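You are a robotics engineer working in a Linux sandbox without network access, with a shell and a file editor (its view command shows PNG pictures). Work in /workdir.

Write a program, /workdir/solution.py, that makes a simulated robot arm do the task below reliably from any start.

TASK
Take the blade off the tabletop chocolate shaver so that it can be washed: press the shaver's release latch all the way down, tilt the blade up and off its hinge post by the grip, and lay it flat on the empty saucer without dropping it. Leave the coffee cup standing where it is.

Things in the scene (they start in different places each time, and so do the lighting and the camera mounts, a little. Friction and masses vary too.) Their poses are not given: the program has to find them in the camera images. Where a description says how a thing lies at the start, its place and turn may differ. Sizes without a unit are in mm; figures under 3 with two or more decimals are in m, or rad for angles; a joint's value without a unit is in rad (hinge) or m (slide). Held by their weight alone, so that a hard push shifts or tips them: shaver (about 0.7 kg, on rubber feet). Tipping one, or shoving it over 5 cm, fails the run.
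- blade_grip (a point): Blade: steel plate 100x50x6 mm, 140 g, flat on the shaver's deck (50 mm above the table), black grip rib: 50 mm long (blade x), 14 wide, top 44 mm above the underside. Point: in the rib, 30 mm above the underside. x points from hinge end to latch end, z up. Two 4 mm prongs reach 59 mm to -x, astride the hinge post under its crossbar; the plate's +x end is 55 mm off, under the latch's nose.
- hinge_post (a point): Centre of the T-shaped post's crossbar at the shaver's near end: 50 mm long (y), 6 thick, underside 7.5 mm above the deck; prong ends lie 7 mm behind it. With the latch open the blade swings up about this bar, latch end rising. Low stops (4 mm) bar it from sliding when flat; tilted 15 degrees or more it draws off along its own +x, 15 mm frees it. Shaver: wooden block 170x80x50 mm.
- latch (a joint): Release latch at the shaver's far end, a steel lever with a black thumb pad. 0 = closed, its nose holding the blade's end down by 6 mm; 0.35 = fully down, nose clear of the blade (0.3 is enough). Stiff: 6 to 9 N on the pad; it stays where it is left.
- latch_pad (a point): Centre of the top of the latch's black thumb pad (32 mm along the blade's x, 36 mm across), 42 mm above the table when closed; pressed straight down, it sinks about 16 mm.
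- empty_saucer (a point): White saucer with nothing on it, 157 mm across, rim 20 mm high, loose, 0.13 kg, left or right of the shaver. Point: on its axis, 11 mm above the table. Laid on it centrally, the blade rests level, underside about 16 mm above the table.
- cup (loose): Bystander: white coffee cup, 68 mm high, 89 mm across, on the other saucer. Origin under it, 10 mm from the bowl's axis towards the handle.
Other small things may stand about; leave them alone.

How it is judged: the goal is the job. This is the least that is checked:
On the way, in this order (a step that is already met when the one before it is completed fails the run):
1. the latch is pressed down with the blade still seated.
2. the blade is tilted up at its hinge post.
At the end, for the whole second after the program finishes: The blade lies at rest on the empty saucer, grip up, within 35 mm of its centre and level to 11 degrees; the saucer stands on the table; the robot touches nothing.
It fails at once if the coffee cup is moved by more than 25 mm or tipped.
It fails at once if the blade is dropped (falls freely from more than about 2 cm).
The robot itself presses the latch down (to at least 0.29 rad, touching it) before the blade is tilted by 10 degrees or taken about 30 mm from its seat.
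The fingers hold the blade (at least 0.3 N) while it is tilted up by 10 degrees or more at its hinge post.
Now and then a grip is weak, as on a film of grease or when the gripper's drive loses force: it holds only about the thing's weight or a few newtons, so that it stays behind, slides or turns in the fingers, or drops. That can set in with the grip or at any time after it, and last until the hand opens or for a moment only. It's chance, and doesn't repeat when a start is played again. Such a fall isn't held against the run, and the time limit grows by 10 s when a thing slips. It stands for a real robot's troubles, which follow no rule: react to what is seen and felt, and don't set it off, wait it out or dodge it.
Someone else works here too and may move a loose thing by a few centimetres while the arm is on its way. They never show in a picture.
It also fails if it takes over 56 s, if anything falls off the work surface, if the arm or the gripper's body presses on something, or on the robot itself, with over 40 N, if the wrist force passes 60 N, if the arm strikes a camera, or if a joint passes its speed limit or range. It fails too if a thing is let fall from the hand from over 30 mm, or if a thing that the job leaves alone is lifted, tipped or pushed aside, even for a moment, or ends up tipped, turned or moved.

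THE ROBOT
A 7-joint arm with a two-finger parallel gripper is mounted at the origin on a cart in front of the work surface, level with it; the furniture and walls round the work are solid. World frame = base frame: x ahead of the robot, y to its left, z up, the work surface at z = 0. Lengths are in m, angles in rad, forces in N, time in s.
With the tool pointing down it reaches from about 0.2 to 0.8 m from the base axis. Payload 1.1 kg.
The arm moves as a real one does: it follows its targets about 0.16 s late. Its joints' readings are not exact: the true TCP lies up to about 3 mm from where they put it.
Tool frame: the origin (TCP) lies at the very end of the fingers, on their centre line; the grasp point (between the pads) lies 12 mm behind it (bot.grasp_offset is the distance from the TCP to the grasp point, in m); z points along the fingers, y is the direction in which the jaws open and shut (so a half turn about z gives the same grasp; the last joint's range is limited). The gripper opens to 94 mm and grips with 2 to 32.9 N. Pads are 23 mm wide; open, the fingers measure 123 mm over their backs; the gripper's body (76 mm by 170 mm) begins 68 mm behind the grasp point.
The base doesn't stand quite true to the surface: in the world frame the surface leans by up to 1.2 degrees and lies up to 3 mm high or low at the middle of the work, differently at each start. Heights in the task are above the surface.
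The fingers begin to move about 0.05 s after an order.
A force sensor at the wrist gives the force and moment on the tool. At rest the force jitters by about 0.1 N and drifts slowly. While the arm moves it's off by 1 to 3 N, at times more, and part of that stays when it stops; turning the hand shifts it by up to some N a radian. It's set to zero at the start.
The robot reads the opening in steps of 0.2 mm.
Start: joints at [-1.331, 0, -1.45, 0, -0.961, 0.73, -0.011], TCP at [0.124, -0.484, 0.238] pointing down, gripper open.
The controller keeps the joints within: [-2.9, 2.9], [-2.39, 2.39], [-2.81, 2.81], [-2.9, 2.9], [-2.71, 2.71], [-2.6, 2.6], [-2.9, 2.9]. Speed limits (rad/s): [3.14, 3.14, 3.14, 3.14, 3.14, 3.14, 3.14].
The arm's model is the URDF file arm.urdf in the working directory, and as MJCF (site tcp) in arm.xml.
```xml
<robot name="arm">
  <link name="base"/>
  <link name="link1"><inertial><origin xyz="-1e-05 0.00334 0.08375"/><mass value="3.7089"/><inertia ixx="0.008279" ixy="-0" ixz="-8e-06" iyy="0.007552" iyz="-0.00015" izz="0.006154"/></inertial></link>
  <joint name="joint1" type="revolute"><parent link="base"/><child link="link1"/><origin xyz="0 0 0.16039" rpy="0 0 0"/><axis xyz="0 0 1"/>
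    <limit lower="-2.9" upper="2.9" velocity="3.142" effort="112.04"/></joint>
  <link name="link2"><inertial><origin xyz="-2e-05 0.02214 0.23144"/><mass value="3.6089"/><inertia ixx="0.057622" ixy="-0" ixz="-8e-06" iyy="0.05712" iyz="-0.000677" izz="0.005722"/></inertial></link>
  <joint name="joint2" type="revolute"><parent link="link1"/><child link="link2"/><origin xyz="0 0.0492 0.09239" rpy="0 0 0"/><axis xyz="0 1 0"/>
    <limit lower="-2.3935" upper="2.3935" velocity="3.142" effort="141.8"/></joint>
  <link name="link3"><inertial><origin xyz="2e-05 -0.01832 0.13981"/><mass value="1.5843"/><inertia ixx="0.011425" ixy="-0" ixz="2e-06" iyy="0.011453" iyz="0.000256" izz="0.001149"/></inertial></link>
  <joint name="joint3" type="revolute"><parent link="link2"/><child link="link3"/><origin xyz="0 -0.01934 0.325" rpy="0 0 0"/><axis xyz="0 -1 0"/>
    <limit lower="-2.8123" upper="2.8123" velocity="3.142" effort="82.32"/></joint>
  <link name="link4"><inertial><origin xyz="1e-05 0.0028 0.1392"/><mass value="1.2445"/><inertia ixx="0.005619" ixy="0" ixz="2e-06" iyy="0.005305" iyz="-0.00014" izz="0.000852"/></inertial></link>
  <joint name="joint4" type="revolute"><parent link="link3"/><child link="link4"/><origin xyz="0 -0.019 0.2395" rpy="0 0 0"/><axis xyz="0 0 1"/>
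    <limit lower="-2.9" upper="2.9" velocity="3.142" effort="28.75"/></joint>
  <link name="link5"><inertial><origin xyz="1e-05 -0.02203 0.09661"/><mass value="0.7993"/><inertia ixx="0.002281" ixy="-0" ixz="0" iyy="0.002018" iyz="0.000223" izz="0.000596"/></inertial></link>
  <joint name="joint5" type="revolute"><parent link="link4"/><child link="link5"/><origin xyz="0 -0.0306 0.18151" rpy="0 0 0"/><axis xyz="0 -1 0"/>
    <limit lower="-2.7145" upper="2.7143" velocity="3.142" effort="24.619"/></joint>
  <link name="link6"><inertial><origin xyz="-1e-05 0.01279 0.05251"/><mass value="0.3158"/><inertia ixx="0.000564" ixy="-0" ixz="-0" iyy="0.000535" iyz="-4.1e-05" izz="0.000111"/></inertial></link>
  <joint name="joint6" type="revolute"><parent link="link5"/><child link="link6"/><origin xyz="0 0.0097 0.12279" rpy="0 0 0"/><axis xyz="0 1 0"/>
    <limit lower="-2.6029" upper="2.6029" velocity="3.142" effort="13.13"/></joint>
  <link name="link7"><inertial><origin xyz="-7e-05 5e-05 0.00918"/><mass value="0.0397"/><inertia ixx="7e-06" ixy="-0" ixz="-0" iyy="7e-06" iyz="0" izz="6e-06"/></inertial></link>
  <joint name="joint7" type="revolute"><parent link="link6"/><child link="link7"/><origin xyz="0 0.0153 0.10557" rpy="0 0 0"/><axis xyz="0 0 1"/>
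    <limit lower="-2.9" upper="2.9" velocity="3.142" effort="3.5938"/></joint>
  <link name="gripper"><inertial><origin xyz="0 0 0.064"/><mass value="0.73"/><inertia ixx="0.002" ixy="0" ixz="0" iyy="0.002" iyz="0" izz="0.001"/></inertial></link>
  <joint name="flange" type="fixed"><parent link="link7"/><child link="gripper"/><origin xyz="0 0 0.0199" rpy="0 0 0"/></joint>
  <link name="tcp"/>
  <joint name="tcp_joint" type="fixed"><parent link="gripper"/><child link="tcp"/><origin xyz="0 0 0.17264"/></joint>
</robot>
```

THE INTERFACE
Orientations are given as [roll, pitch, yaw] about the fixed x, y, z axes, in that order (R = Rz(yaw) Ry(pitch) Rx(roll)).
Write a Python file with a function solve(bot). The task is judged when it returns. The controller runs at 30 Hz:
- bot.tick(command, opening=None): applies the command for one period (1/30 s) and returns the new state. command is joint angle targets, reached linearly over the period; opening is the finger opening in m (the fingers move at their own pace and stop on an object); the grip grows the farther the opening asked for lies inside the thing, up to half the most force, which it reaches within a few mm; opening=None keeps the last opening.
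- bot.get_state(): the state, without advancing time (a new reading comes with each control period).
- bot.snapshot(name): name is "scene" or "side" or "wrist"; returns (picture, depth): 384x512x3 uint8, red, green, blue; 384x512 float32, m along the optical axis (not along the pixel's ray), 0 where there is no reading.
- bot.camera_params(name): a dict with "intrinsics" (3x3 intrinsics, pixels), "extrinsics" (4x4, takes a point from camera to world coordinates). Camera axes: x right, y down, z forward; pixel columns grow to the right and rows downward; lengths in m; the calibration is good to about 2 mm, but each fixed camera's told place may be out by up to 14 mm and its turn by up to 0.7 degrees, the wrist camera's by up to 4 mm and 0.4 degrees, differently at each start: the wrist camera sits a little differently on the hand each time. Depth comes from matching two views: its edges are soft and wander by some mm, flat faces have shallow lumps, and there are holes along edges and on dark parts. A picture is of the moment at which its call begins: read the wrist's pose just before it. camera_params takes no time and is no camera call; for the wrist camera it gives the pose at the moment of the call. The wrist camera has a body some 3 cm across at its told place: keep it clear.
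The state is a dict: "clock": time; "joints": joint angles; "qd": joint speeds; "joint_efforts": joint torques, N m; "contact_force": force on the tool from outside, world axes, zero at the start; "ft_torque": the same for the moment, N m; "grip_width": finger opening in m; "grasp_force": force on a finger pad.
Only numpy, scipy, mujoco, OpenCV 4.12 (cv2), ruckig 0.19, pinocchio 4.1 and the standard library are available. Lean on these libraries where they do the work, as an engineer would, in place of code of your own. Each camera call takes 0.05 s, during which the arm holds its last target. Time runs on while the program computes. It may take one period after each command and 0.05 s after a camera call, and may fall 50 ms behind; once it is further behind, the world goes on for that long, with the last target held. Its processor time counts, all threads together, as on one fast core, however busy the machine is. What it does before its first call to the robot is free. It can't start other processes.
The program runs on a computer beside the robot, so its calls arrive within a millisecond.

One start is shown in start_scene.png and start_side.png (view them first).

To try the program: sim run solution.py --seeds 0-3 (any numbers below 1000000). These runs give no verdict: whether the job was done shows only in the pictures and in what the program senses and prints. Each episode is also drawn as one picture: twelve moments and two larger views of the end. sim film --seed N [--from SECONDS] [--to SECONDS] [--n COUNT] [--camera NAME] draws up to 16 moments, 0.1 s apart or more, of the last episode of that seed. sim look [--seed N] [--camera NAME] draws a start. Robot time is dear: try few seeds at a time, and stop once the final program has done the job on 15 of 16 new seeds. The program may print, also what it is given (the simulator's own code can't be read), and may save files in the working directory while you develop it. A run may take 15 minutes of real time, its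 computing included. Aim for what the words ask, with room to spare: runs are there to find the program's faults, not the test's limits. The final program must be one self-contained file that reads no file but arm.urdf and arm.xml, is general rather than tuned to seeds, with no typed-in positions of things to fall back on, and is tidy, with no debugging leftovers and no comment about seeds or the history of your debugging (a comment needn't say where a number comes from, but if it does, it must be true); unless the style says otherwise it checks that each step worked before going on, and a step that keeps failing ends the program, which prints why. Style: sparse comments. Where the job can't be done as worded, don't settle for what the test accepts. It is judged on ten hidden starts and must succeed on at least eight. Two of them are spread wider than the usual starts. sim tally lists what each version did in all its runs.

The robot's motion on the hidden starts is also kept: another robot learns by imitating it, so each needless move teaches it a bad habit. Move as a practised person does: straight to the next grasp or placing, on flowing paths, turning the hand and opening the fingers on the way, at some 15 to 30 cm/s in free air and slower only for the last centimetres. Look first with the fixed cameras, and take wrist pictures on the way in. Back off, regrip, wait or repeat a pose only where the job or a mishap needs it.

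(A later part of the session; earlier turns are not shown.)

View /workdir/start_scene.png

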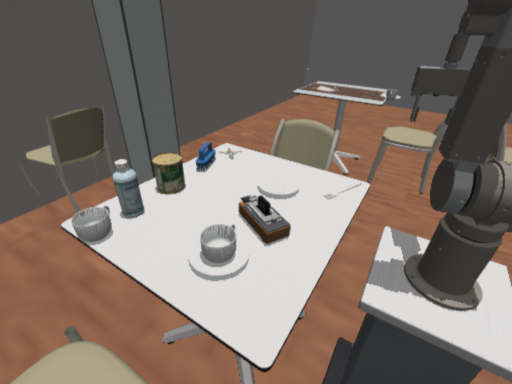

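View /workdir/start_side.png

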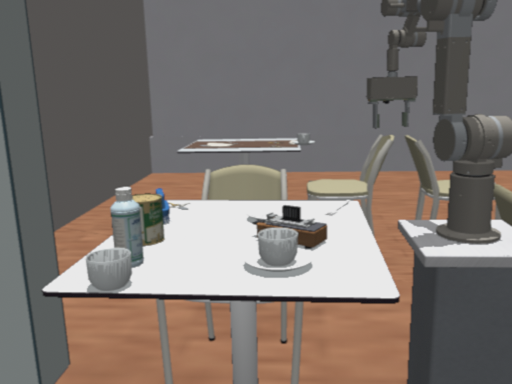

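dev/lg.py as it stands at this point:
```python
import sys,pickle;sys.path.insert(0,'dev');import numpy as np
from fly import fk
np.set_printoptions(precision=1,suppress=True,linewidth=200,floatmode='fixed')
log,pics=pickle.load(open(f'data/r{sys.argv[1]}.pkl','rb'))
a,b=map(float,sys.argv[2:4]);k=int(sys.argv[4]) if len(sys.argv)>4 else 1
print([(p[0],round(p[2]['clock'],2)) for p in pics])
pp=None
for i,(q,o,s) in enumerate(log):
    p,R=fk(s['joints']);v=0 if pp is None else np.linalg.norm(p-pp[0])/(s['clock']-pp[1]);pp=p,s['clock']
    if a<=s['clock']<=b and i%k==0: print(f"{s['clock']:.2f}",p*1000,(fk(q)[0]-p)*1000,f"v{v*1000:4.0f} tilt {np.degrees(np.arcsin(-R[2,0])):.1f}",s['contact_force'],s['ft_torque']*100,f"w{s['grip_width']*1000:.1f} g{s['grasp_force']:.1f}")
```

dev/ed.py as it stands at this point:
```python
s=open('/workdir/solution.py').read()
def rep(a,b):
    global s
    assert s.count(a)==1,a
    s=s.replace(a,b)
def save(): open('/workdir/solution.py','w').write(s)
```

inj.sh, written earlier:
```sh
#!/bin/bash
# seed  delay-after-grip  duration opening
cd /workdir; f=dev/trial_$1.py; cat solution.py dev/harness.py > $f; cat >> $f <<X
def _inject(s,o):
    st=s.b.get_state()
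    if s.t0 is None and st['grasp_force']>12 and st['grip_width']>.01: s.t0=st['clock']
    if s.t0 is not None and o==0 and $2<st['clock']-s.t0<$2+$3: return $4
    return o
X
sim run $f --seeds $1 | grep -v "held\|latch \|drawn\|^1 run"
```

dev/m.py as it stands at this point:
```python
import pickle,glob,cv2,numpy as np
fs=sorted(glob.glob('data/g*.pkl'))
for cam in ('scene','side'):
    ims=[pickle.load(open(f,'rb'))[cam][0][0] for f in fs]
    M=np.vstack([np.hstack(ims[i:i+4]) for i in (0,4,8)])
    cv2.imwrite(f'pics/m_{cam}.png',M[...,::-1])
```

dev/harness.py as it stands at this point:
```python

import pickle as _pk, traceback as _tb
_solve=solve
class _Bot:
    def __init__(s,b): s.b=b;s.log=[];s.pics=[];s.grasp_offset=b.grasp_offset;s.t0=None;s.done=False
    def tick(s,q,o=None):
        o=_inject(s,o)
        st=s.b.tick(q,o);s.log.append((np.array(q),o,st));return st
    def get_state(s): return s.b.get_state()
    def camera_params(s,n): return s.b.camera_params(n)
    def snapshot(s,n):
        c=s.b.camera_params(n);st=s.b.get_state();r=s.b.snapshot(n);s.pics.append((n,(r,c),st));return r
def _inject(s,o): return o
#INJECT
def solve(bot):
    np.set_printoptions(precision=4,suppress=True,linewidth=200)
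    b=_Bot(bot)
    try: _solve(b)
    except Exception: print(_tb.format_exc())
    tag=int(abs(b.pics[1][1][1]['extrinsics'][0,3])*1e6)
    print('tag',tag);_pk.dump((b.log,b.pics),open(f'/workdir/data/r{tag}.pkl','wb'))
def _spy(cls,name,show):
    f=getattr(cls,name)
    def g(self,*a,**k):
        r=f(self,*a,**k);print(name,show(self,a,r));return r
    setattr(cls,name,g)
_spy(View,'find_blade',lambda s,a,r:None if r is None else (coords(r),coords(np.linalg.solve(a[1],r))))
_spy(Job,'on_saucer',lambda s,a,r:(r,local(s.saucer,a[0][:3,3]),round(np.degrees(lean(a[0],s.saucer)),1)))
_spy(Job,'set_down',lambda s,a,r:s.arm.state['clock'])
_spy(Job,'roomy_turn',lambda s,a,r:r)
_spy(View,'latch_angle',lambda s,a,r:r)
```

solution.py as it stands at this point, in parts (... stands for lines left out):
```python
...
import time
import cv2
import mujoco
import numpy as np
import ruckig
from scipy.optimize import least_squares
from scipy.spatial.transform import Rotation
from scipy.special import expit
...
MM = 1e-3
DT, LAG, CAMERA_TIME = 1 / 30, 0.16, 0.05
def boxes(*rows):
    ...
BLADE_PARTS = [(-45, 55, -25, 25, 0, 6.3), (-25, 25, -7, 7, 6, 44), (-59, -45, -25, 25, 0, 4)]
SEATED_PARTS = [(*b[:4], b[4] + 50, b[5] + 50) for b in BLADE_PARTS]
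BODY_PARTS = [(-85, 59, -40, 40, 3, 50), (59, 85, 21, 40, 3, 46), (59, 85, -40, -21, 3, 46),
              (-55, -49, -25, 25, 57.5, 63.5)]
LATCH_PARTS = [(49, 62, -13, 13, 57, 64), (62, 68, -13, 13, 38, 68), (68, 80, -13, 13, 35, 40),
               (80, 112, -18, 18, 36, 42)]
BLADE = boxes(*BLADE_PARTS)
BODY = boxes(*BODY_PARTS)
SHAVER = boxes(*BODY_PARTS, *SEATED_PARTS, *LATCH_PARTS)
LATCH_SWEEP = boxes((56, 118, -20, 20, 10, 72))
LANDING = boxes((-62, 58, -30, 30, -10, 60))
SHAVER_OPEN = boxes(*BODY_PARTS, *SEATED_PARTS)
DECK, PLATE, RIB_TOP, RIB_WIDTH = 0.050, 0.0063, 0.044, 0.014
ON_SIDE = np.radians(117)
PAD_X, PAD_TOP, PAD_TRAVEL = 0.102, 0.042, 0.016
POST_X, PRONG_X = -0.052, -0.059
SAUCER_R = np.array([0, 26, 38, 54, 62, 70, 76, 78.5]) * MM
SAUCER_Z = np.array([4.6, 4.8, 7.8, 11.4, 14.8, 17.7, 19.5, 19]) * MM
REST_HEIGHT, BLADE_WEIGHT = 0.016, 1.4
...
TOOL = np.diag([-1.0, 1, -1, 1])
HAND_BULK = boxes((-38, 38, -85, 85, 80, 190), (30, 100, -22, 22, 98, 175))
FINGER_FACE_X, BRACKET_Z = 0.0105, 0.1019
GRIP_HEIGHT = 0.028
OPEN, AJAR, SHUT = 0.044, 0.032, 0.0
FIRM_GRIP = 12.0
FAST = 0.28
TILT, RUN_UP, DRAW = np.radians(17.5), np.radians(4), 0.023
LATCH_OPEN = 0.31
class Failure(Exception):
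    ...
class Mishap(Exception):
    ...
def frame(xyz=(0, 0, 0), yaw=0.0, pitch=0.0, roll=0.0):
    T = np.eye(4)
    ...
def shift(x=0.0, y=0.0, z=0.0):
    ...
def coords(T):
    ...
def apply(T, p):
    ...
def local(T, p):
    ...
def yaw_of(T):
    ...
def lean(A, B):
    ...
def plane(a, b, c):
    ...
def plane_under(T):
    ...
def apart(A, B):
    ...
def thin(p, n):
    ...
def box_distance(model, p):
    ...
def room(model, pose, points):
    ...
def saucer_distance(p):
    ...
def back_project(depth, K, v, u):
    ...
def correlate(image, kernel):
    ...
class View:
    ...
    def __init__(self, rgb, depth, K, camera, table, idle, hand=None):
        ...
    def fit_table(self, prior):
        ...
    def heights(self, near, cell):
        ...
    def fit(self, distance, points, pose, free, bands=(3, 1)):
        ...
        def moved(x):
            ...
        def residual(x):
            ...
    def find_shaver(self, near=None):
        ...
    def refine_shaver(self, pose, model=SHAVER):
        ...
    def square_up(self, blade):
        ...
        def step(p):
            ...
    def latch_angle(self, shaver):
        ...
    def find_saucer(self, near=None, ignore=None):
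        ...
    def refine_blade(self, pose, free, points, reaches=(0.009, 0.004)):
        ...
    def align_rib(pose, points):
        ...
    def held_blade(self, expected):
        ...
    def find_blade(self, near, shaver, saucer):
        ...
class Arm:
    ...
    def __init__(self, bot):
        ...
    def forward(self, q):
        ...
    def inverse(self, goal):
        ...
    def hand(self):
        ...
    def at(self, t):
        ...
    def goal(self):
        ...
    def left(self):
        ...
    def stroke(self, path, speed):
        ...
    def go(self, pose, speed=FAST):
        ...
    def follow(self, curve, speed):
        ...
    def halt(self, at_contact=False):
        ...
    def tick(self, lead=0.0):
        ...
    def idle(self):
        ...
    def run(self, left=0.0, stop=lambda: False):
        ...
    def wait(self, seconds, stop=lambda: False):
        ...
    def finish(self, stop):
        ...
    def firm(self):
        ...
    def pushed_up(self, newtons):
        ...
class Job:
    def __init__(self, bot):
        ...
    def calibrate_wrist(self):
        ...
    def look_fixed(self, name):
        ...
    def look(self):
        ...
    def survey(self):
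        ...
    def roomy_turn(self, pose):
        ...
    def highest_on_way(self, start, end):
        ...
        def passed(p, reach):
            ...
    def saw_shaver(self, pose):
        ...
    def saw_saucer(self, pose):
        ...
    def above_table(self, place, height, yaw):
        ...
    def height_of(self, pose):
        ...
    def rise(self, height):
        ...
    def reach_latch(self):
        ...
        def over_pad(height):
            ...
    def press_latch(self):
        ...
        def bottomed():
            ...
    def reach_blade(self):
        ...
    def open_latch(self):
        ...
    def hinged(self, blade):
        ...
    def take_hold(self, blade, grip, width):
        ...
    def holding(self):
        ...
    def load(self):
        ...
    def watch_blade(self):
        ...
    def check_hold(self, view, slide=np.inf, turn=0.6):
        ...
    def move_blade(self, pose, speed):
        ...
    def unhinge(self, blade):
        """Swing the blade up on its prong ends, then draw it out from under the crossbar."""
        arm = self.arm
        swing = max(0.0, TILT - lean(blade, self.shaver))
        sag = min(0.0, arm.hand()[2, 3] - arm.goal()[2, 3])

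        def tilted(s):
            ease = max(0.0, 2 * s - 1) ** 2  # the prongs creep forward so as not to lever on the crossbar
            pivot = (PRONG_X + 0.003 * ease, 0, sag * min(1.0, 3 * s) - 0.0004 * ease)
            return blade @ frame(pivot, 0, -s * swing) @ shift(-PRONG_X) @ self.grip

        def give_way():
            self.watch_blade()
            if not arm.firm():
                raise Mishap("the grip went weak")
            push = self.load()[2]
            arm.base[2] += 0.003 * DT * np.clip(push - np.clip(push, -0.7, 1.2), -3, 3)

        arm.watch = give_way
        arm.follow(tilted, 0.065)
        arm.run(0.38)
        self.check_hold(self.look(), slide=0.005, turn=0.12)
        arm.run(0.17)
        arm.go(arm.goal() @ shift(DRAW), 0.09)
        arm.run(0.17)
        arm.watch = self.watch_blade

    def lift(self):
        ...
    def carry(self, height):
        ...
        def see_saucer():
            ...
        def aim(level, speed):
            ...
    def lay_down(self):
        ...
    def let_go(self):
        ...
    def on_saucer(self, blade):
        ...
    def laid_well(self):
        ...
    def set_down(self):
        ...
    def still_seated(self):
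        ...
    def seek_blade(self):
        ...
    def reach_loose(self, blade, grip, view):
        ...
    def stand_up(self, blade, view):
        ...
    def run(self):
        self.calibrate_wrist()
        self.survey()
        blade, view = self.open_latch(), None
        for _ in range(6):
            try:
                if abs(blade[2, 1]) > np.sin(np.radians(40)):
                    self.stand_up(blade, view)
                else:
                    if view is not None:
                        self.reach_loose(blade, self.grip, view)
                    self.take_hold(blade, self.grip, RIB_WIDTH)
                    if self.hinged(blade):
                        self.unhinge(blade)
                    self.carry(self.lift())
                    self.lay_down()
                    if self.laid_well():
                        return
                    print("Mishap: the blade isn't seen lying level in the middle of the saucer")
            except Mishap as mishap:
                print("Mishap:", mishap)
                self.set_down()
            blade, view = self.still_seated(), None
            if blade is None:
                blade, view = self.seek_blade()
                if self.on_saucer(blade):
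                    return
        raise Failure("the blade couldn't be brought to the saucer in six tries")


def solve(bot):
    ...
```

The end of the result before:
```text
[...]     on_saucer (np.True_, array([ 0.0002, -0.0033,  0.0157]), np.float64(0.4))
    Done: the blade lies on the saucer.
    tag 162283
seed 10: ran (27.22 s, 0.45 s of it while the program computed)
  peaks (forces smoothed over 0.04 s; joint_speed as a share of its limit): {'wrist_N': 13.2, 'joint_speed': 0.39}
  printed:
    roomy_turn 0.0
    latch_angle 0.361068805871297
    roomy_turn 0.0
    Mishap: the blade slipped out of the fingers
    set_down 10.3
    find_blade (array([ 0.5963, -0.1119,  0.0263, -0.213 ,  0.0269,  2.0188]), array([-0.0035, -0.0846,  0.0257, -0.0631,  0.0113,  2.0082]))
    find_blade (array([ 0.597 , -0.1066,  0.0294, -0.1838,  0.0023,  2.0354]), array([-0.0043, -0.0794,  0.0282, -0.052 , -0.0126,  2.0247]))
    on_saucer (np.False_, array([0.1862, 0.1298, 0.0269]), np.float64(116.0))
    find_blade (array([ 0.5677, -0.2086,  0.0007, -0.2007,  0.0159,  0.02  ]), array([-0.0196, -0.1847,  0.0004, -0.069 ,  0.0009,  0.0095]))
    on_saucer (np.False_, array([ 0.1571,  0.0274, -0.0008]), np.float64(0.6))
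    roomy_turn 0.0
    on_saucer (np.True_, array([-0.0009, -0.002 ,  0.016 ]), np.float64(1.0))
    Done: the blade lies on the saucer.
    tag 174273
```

```bash
cd /workdir; sim film --seed 10 --from 12.5 --to 20 --n 16 --camera side; python dev/lg.py 174273 14.5 20 3
```

```text
picture: /workdir/pics/part_1_10.png
[('wrist', 0.0), ('scene', 0.05), ('wrist', 2.65), ('wrist', 3.3), ('wrist', 6.25), ('wrist', 8.3), ('wrist', 9.02), ('wrist', 11.43), ('wrist', 12.57), ('wrist', 20.77), ('wrist', 22.95), ('wrist', 23.8), ('wrist', 24.12), ('wrist', 25.83)]
14.53 [ 595.3 -115.6   39.5] [ 0.2  0.7 -0.3] v   7 tilt -0.2 [-0.5 -1.9 -1.1] [-39.9  11.8   1.7] w16.4 g0.0
14.63 [ 595.8 -115.4   39.5] [-0.3  0.5 -0.3] v   4 tilt -0.1 [ 0.4 -0.0 -1.7] [-26.6   3.9  -2.0] w5.9 g16.3
14.73 [ 595.9 -115.3   39.5] [-0.3  0.4  1.7] v   2 tilt -0.1 [ 0.4 -0.5 -1.2] [-35.8   8.0  -0.4] w5.9 g16.4
14.83 [ 595.9 -115.2   39.5] [-0.3  0.3  9.9] v   1 tilt -0.1 [ 0.1 -0.2 -1.5] [-35.5   9.6   0.2] w5.9 g16.4
14.93 [ 593.8 -113.9   40.9] [ 1.7 -1.0 22.3] v  48 tilt -0.5 [-0.3 -0.2 -2.8] [-38.5   9.3  -1.1] w5.9 g16.4
15.03 [ 591.8 -112.5   49.9] [ 3.7 -2.4 28.2] v 117 tilt -0.9 [ 0.7 -0.1 -2.6] [-37.7  10.3  -1.1] w5.9 g16.4
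15.13 [ 592.3 -112.4   65.7] [ 3.2 -2.5 27.5] v 177 tilt -0.7 [ 0.9 -0.4 -2.2] [-35.2   9.5  -0.4] w5.9 g16.4
15.23 [ 594.5 -113.4   83.9] [ 1.0 -1.6 24.0] v 182 tilt -0.3 [-0.4 -0.3 -1.8] [-36.0   7.7  -1.2] w5.9 g16.4
15.33 [ 595.7 -113.9  100.7] [-0.2 -1.2 18.6] v 160 tilt -0.1 [ 0.0 -0.5 -1.6] [-34.8   8.5  -1.4] w5.9 g16.4
15.43 [ 596.5 -114.1  114.2] [-1.4 -2.5  9.5] v 120 tilt 0.0 [ 0.4 -0.3 -0.6] [-30.4   8.1  -1.4] w5.9 g16.4
15.53 [ 596.1 -116.0  121.2] [-2.4 -5.1  2.5] v  54 tilt -0.0 [ 0.4 -0.4 -1.4] [-30.9   8.4  -1.0] w5.9 g16.4
15.63 [ 593.2 -119.5  122.6] [-1.6 -8.5  0.6] v  54 tilt -0.4 [-0.4 -0.7 -1.5] [-28.7  13.4   0.9] w5.9 g16.4
15.73 [ 591.2 -125.5  122.4] [ -2.0 -10.1   0.1] v  69 tilt -0.5 [-0.4 -0.5 -0.9] [-25.7   6.7  -1.4] w5.9 g16.3
15.83 [ 589.8 -132.8  123.1] [ -2.8 -10.4  -1.1] v  76 tilt -0.5 [ 1.3 -0.4 -1.5] [-20.5   7.0  -1.3] w5.9 g16.3
15.93 [ 589.0 -140.5  124.5] [ -4.4 -10.1  -3.2] v  81 tilt -0.3 [ 0.2 -0.3 -1.6] [-12.1   4.7  -2.4] w5.9 g16.3
16.03 [ 588.3 -148.4  125.9] [-6.0 -9.8 -5.2] v  78 tilt -0.1 [ 0.8 -0.6 -0.9] [-4.4  2.7 -2.2] w5.9 g16.3
16.13 [ 586.1 -155.7  125.5] [ -6.1 -10.0  -5.3] v  77 tilt -0.2 [ 0.4 -0.8 -1.2] [ 2.1  1.6 -2.8] w5.9 g16.3
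16.23 [ 583.8 -163.0  124.7] [ -6.0 -10.3  -5.2] v  77 tilt -0.2 [ 0.8 -0.7 -0.2] [10.8 -0.1 -2.0] w5.9 g16.3
16.33 [ 581.5 -170.3  124.7] [ -6.1 -10.5  -5.8] v  77 tilt -0.2 [ 0.9 -0.8 -1.4] [17.5 -0.0 -3.4] w5.9 g16.3
16.43 [ 579.8 -177.7  127.1] [ -6.7 -10.6  -8.7] v  82 tilt 0.0 [ 0.3 -0.4 -0.6] [24.2 -0.3 -3.4] w5.9 g16.3
16.53 [ 578.8 -185.2  128.7] [ -7.9 -10.7 -10.9] v  75 tilt 0.3 [ 0.2 -0.7 -0.1] [30.8 -3.5 -2.8] w5.9 g16.3
16.63 [ 577.1 -192.4  128.0] [ -8.3 -10.3 -10.8] v  76 tilt 0.4 [-0.1 -0.3 -0.7] [36.9 -4.6 -3.2] w5.9 g16.3
16.73 [ 574.9 -198.9  126.8] [ -7.5  -8.1 -10.0] v  65 tilt 0.3 [ 0.1 -0.7 -0.6] [42.5 -6.5 -3.6] w5.9 g16.3
16.83 [ 573.5 -203.4  125.7] [ -6.4  -5.0 -10.9] v  39 tilt 0.2 [-0.1  0.0 -1.3] [47.9 -7.5 -4.1] w5.9 g16.3
16.93 [ 573.0 -205.5  123.9] [ -5.9  -3.0 -16.9] v  31 tilt 0.2 [ 0.8 -0.4 -0.6] [ 48.4 -11.6  -1.5] w5.9 g16.3
17.03 [ 570.9 -206.9  117.0] [ -3.9  -1.6 -21.6] v  96 tilt -0.1 [-0.2 -0.2 -0.6] [47.3 -7.1 -3.6] w5.9 g16.3
17.13 [ 569.5 -207.7  104.4] [ -2.5  -0.8 -21.0] v 137 tilt -0.4 [-0.1 -1.1 -0.4] [50.2 -9.2 -3.7] w5.9 g16.3
17.23 [ 568.3 -208.1   90.5] [ -1.2  -0.3 -19.2] v 138 tilt -0.6 [ 0.2 -0.6 -0.5] [ 52.5 -10.1  -4.4] w5.9 g16.3
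17.33 [ 567.7 -208.4   77.4] [ -0.7  -0.1 -18.0] v 128 tilt -0.8 [-0.2 -0.8 -0.7] [52.3 -9.9 -3.5] w5.9 g16.3
17.43 [ 567.5 -208.4   65.0] [ -0.5  -0.0 -17.1] v 123 tilt -0.8 [ 0.4 -0.8 -0.8] [51.4 -9.8 -3.7] w5.9 g16.3
17.53 [ 567.4 -208.4   53.1] [ -0.4  -0.1 -12.7] v 115 tilt -0.8 [ 0.2 -0.6 -1.0] [ 52.6 -11.1  -3.2] w5.9 g16.3
17.63 [ 567.0 -208.4   43.8] [ 0.0 -0.1 -5.8] v  79 tilt -0.9 [-0.3 -0.8 -1.6] [ 54.7 -10.1  -4.0] w5.9 g16.3
17.73 [ 567.0 -208.4   39.1] [ 0.0 -0.1 -3.1] v  33 tilt -0.9 [ 0.1 -1.0 -1.2] [53.0 -9.6 -4.9] w5.9 g16.3
17.83 [ 567.5 -208.4   37.2] [-0.5 -0.0 -3.2] v  18 tilt -0.8 [ 0.2 -0.6 -0.7] [ 51.7 -10.0  -3.5] w5.9 g16.3
17.93 [ 567.8 -208.4   35.4] [-0.8 -0.1 -3.4] v  18 tilt -0.8 [-0.1 -1.0 -0.9] [ 52.3 -10.8  -3.5] w5.9 g16.3
18.03 [ 567.6 -208.5   33.6] [-0.5 -0.0 -3.6] v  20 tilt -0.8 [ 0.2 -0.9 -1.2] [52.4 -9.0 -3.4] w5.9 g16.3
18.13 [ 567.7 -208.7   32.0] [-0.6  0.2 -4.0] v  13 tilt -0.8 [-0.3  0.1  2.9] [11.1 -6.3 -8.8] w5.9 g16.4
18.23 [ 567.9 -209.0   30.9] [-0.2  0.3  1.0] v  12 tilt -0.7 [ 0.5 -0.7 -0.1] [ 40.5 -10.6  -1.9] w10.3 g0.1
18.33 [ 567.6 -209.0   30.8] [0.1 0.3 1.2] v   1 tilt -0.8 [ 0.6 -0.7  0.3] [ 35.7 -10.3  -1.7] w28.1 g0.0
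18.43 [ 567.6 -209.0   30.8] [0.1 0.3 1.2] v   0 tilt -0.8 [ 0.2 -0.4  0.7] [37.3 -8.2 -2.7] w41.7 g0.1
18.53 [ 567.6 -209.0   30.8] [0.1 0.3 1.2] v   0 tilt -0.8 [ 0.2 -0.8  0.4] [37.3 -8.0 -3.8] w43.7 g0.1
18.63 [ 567.5 -209.0   30.8] [0.4 1.5 2.8] v   2 tilt -0.8 [ 0.4 -0.6 -0.0] [ 37.1 -10.5  -1.1] w44.0 g0.1
18.73 [ 566.6 -208.8   31.1] [2.1 5.2 7.7] v  14 tilt -0.9 [ 0.3 -0.6 -0.0] [ 33.6 -11.0   1.0] w44.0 g0.1
18.83 [ 565.4 -206.7   32.7] [ 4.2  7.8 12.5] v  42 tilt -1.2 [ 0.3 -0.6 -0.7] [37.7 -9.7 -2.0] w44.0 g0.1
18.93 [ 565.1 -202.3   37.6] [ 5.6  8.2 13.8] v  77 tilt -1.4 [-0.6 -0.9 -0.0] [35.1 -5.9 -4.8] w44.0 g0.0
19.03 [ 567.3 -197.1   45.4] [ 4.3  7.7 12.4] v 103 tilt -1.2 [ 0.3 -0.4 -0.2] [34.1 -7.5 -3.9] w44.0 g0.0
19.13 [ 570.0 -192.0   53.5] [2.4 6.3 9.1] v  96 tilt -0.9 [-0.2 -0.7  0.4] [33.6 -7.2 -3.3] w44.0 g0.0
19.23 [ 571.8 -187.7   59.8] [0.7 2.8 4.1] v  68 tilt -0.8 [ 0.6 -1.0  0.6] [33.2 -7.4 -2.6] w44.0 g0.0
19.33 [ 572.6 -185.5   63.1] [-0.1  0.6  4.5] v  28 tilt -0.7 [ 0.1 -0.8  0.2] [34.2 -8.1 -3.4] w44.0 g0.0
19.43 [ 572.1 -184.9   65.7] [ 0.4  0.0 12.8] v  36 tilt -0.8 [ 0.2 -0.8  0.3] [36.3 -8.3 -2.7] w44.0 g0.0
19.53 [ 571.3 -184.9   73.3] [ 1.2  0.0 22.8] v 100 tilt -1.0 [-0.6 -0.8 -0.1] [37.4 -7.4 -3.9] w44.0 g0.0
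19.63 [ 571.7 -184.8   88.2] [ 0.8 -0.1 27.8] v 171 tilt -0.9 [-0.2 -0.9 -0.0] [35.6 -7.4 -3.3] w44.0 g0.0
19.73 [ 572.5 -184.8  107.7] [ 0.0 -0.1 26.5] v 201 tilt -0.8 [ 0.7  0.3 -0.0] [34.0 -7.0 -2.2] w44.0 g0.0
19.83 [ 573.1 -184.8  126.9] [-0.7 -0.2 19.3] v 182 tilt -0.6 [ 0.3 -0.6  1.5] [32.0 -6.8 -3.3] w44.0 g0.0
19.93 [ 573.5 -183.8  141.3] [-1.9 -1.3 11.3] v 123 tilt -0.6 [ 0.3 -1.3  0.6] [29.3 -6.0 -3.5] w44.0 g0.0
```

View /workdir/pics/part_1_10.png

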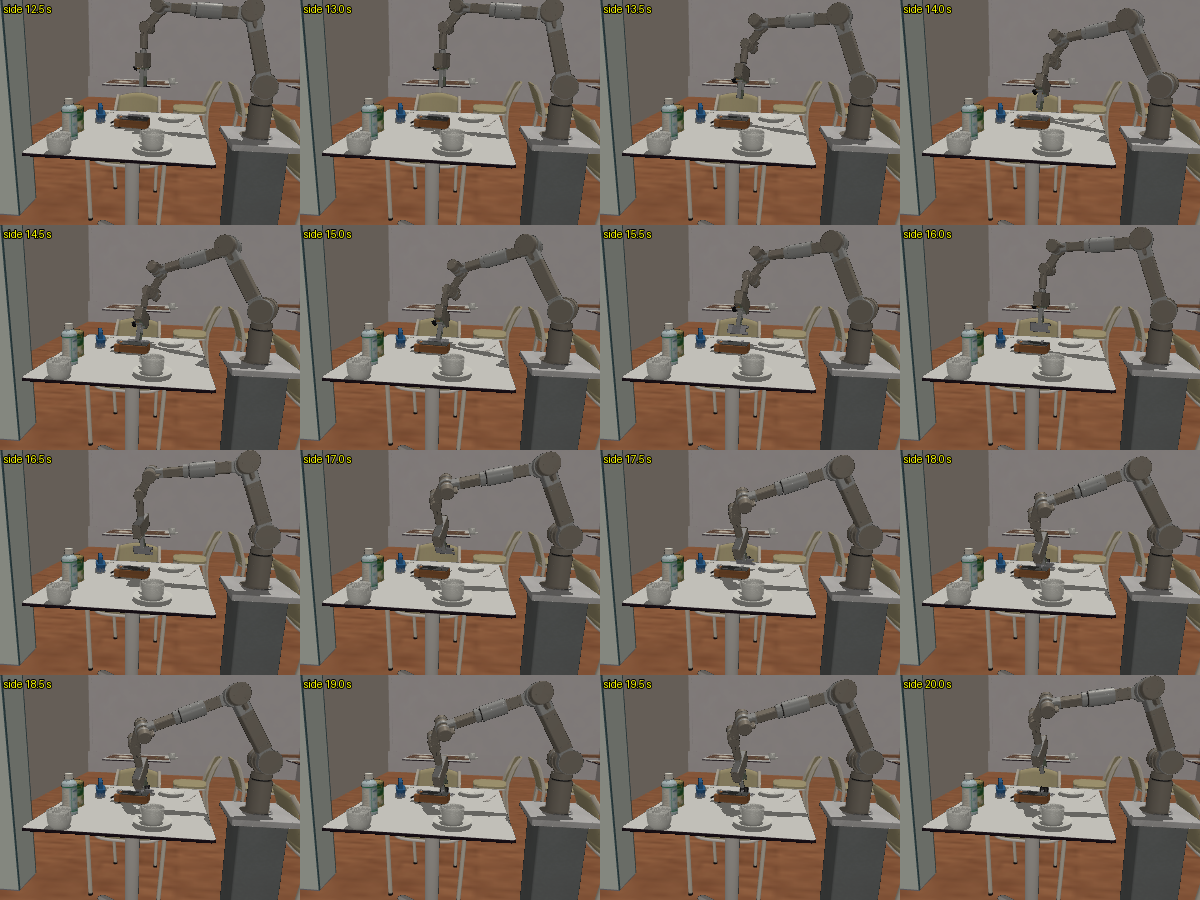

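```bash
cd /workdir; cat > dev/edit6.py <<'E'
from ed import *
rep('''        arm.run(0.38)
        self.check_hold(self.look(), slide=0.005, turn=0.12)''','''        arm.run(0.32)
        self.check_hold(self.look(), slide=0.005, turn=0.07)''')
rep('''        self.calibrate_wrist()
        self.survey()
''','''        self.survey()
        self.calibrate_wrist()
''')
save()
E
python dev/edit6.py; sed -i 's/b.pics\[1\]\[1\]/b.pics[0][1]/' dev/harness.py
cat > dev/t3.py <<'E'
import sys,pickle,glob;sys.path.insert(0,'.')
from solution import *
np.set_printoptions(precision=2,suppress=True,linewidth=200)
class B:
    grasp_offset=.012
    def __init__(s): s.q=np.array([-1.331,0,-1.45,0,-0.961,0.73,-0.011]);s.v=0
    def get_state(s): return dict(joints=s.q,contact_force=np.zeros(3))
    def tick(s,q,o): s.v=max(s.v,abs(q-s.q).max()*30);s.q=q;return s.get_state()
for x,y,yaw in[(.4,0,0),(.4,.2,1.),(.4,-.2,-1),(.68,0,0),(.68,.2,.5),(.7,.22,.3),(.6,.2,-1.1),(.6,-.15,1.1),(.35,.1,-.9)]:
    b=B();a=Arm(b);S=frame((x,y,0),yaw);e=0
    try:
        for P in(S@shift(.102,0,.157),S@shift(.102,0,.02),S@shift(0,0,.1),S@frame((.02,0,.09),0,-.31),frame((.33,-.33,.1),yaw),frame((.33,-.33,.03),yaw),frame((.68,.36,.03),yaw),frame((.6,.1,.03),yaw,0,.66)):
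            a.go(P);a.run();e=max(e,np.abs(a.hand()-P).max())
        print(x,y,yaw,'err',round(e,5),'vmax',round(b.v,2),a.q)
    except Failure as f: print(x,y,yaw,f,coords(P))
# coarse detection on every saved start, also with the table contents turned and shifted
bad=0;n=0
for f in glob.glob('data/g*.pkl')+glob.glob('data/r*.pkl'):
    D=pickle.load(open(f,'rb'));s=D['scene'] if isinstance(D,dict) else [p for p in D[1] if p[0]=='scene'][0][1]
    ref=None
    for ang,d in((0,(0,0)),(.5,(.05,0)),(-.5,(-.03,.05))):
        M=shift(.55+d[0],d[1])@frame(yaw=ang)@shift(-.55)
        v=View(*s[0],s[1]['intrinsics'],M@s[1]['extrinsics'],np.eye(4),lambda:0);r=v.find_shaver(),v.find_saucer();n+=1
        if any(x is None for x in r): bad+=1;print(f,ang,'none');continue
        r=[np.linalg.solve(M,x) for x in r];ref=ref or r
        if max(apart(a,b) for a,b in zip(r,ref))>.008 or abs(yaw_of(r[0])-yaw_of(ref[0]))>.07: bad+=1;print(f,ang,coords(r[0]),coords(ref[0]))
print(bad,n)
E
OMP_NUM_THREADS=1 python dev/t3.py; dev/inj.sh 12 3.25 0.4 0.0155 & dev/inj.sh 14 2.0 1.5 0.0139; wait
```

```text
0.4 0 0 err 0.0 vmax 1.28 [-0.25  0.57 -1.38  0.65 -0.96  0.46 -0.43]
0.4 0.2 1.0 err 0.0 vmax 1.11 [-0.05  1.02 -0.68  0.34 -0.96  1.06 -0.99]
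0.4 -0.2 -1 err 0.0 vmax 2.0 [-0.16  0.15 -1.93  0.72 -0.96 -0.28  0.35]
0.68 0 0 err 0.0 vmax 1.28 [-0.25  0.57 -1.38  0.65 -0.96  0.46 -0.43]
0.68 0.2 0.5 err 0.0 vmax 1.47 [-0.17  0.81 -1.02  0.51 -0.96  0.78 -0.69]
0.7 0.22 0.3 err 0.0 vmax 1.49 [-0.2   0.72 -1.16  0.57 -0.96  0.66 -0.58]
0.6 0.2 -1.1 err 0.0 vmax 1.96 [-0.11  0.13 -1.95  0.65 -0.96 -0.36  0.53]
0.6 -0.15 1.1 err 0.0 vmax 1.11 [-0.02  1.06 -0.62  0.3  -0.96  1.1  -1.06]
0.35 0.1 -0.9 err 0.0 vmax 1.95 [-0.2   0.18 -1.9   0.76 -0.96 -0.21  0.22]
0 78
seed 14: ran (14.27 s, 0.07 s of it while the program computed)
  peaks (forces smoothed over 0.04 s; joint_speed as a share of its limit): {'wrist_N': 14.72, 'joint_speed': 0.24}
  printed:
    roomy_turn 0.0
    latch_angle 0.33947072028165526
    roomy_turn 0.0
    on_saucer (np.True_, array([ 0.0025, -0.0017,  0.0157]), np.float64(1.1))
    Done: the blade lies on the saucer.
    tag 179148
seed 12: ran (19.42 s, 0.23 s of it while the program computed)
  peaks (forces smoothed over 0.04 s; joint_speed as a share of its limit): {'wrist_N': 14.69, 'joint_speed': 0.29}
  printed:
    roomy_turn 0.0
    latch_angle 0.36218987116255763
    roomy_turn 0.0
    Mishap: the blade isn't seen in the fingers
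    set_down 11.5583
    find_blade (array([ 0.5763, -0.1854,  0.0175,  0.1868, -0.0132, -0.5263]), array([ 0.0767, -0.3006,  0.0146,  0.1088, -0.0026, -0.52  ]))
    on_saucer (np.False_, array([-0.0256,  0.0839,  0.0123]), np.float64(29.7))
    roomy_turn 0.0
    on_saucer (np.True_, array([0.0008, 0.001 , 0.0158]), np.float64(0.6))
    Done: the blade lies on the saucer.
    tag 188521
```

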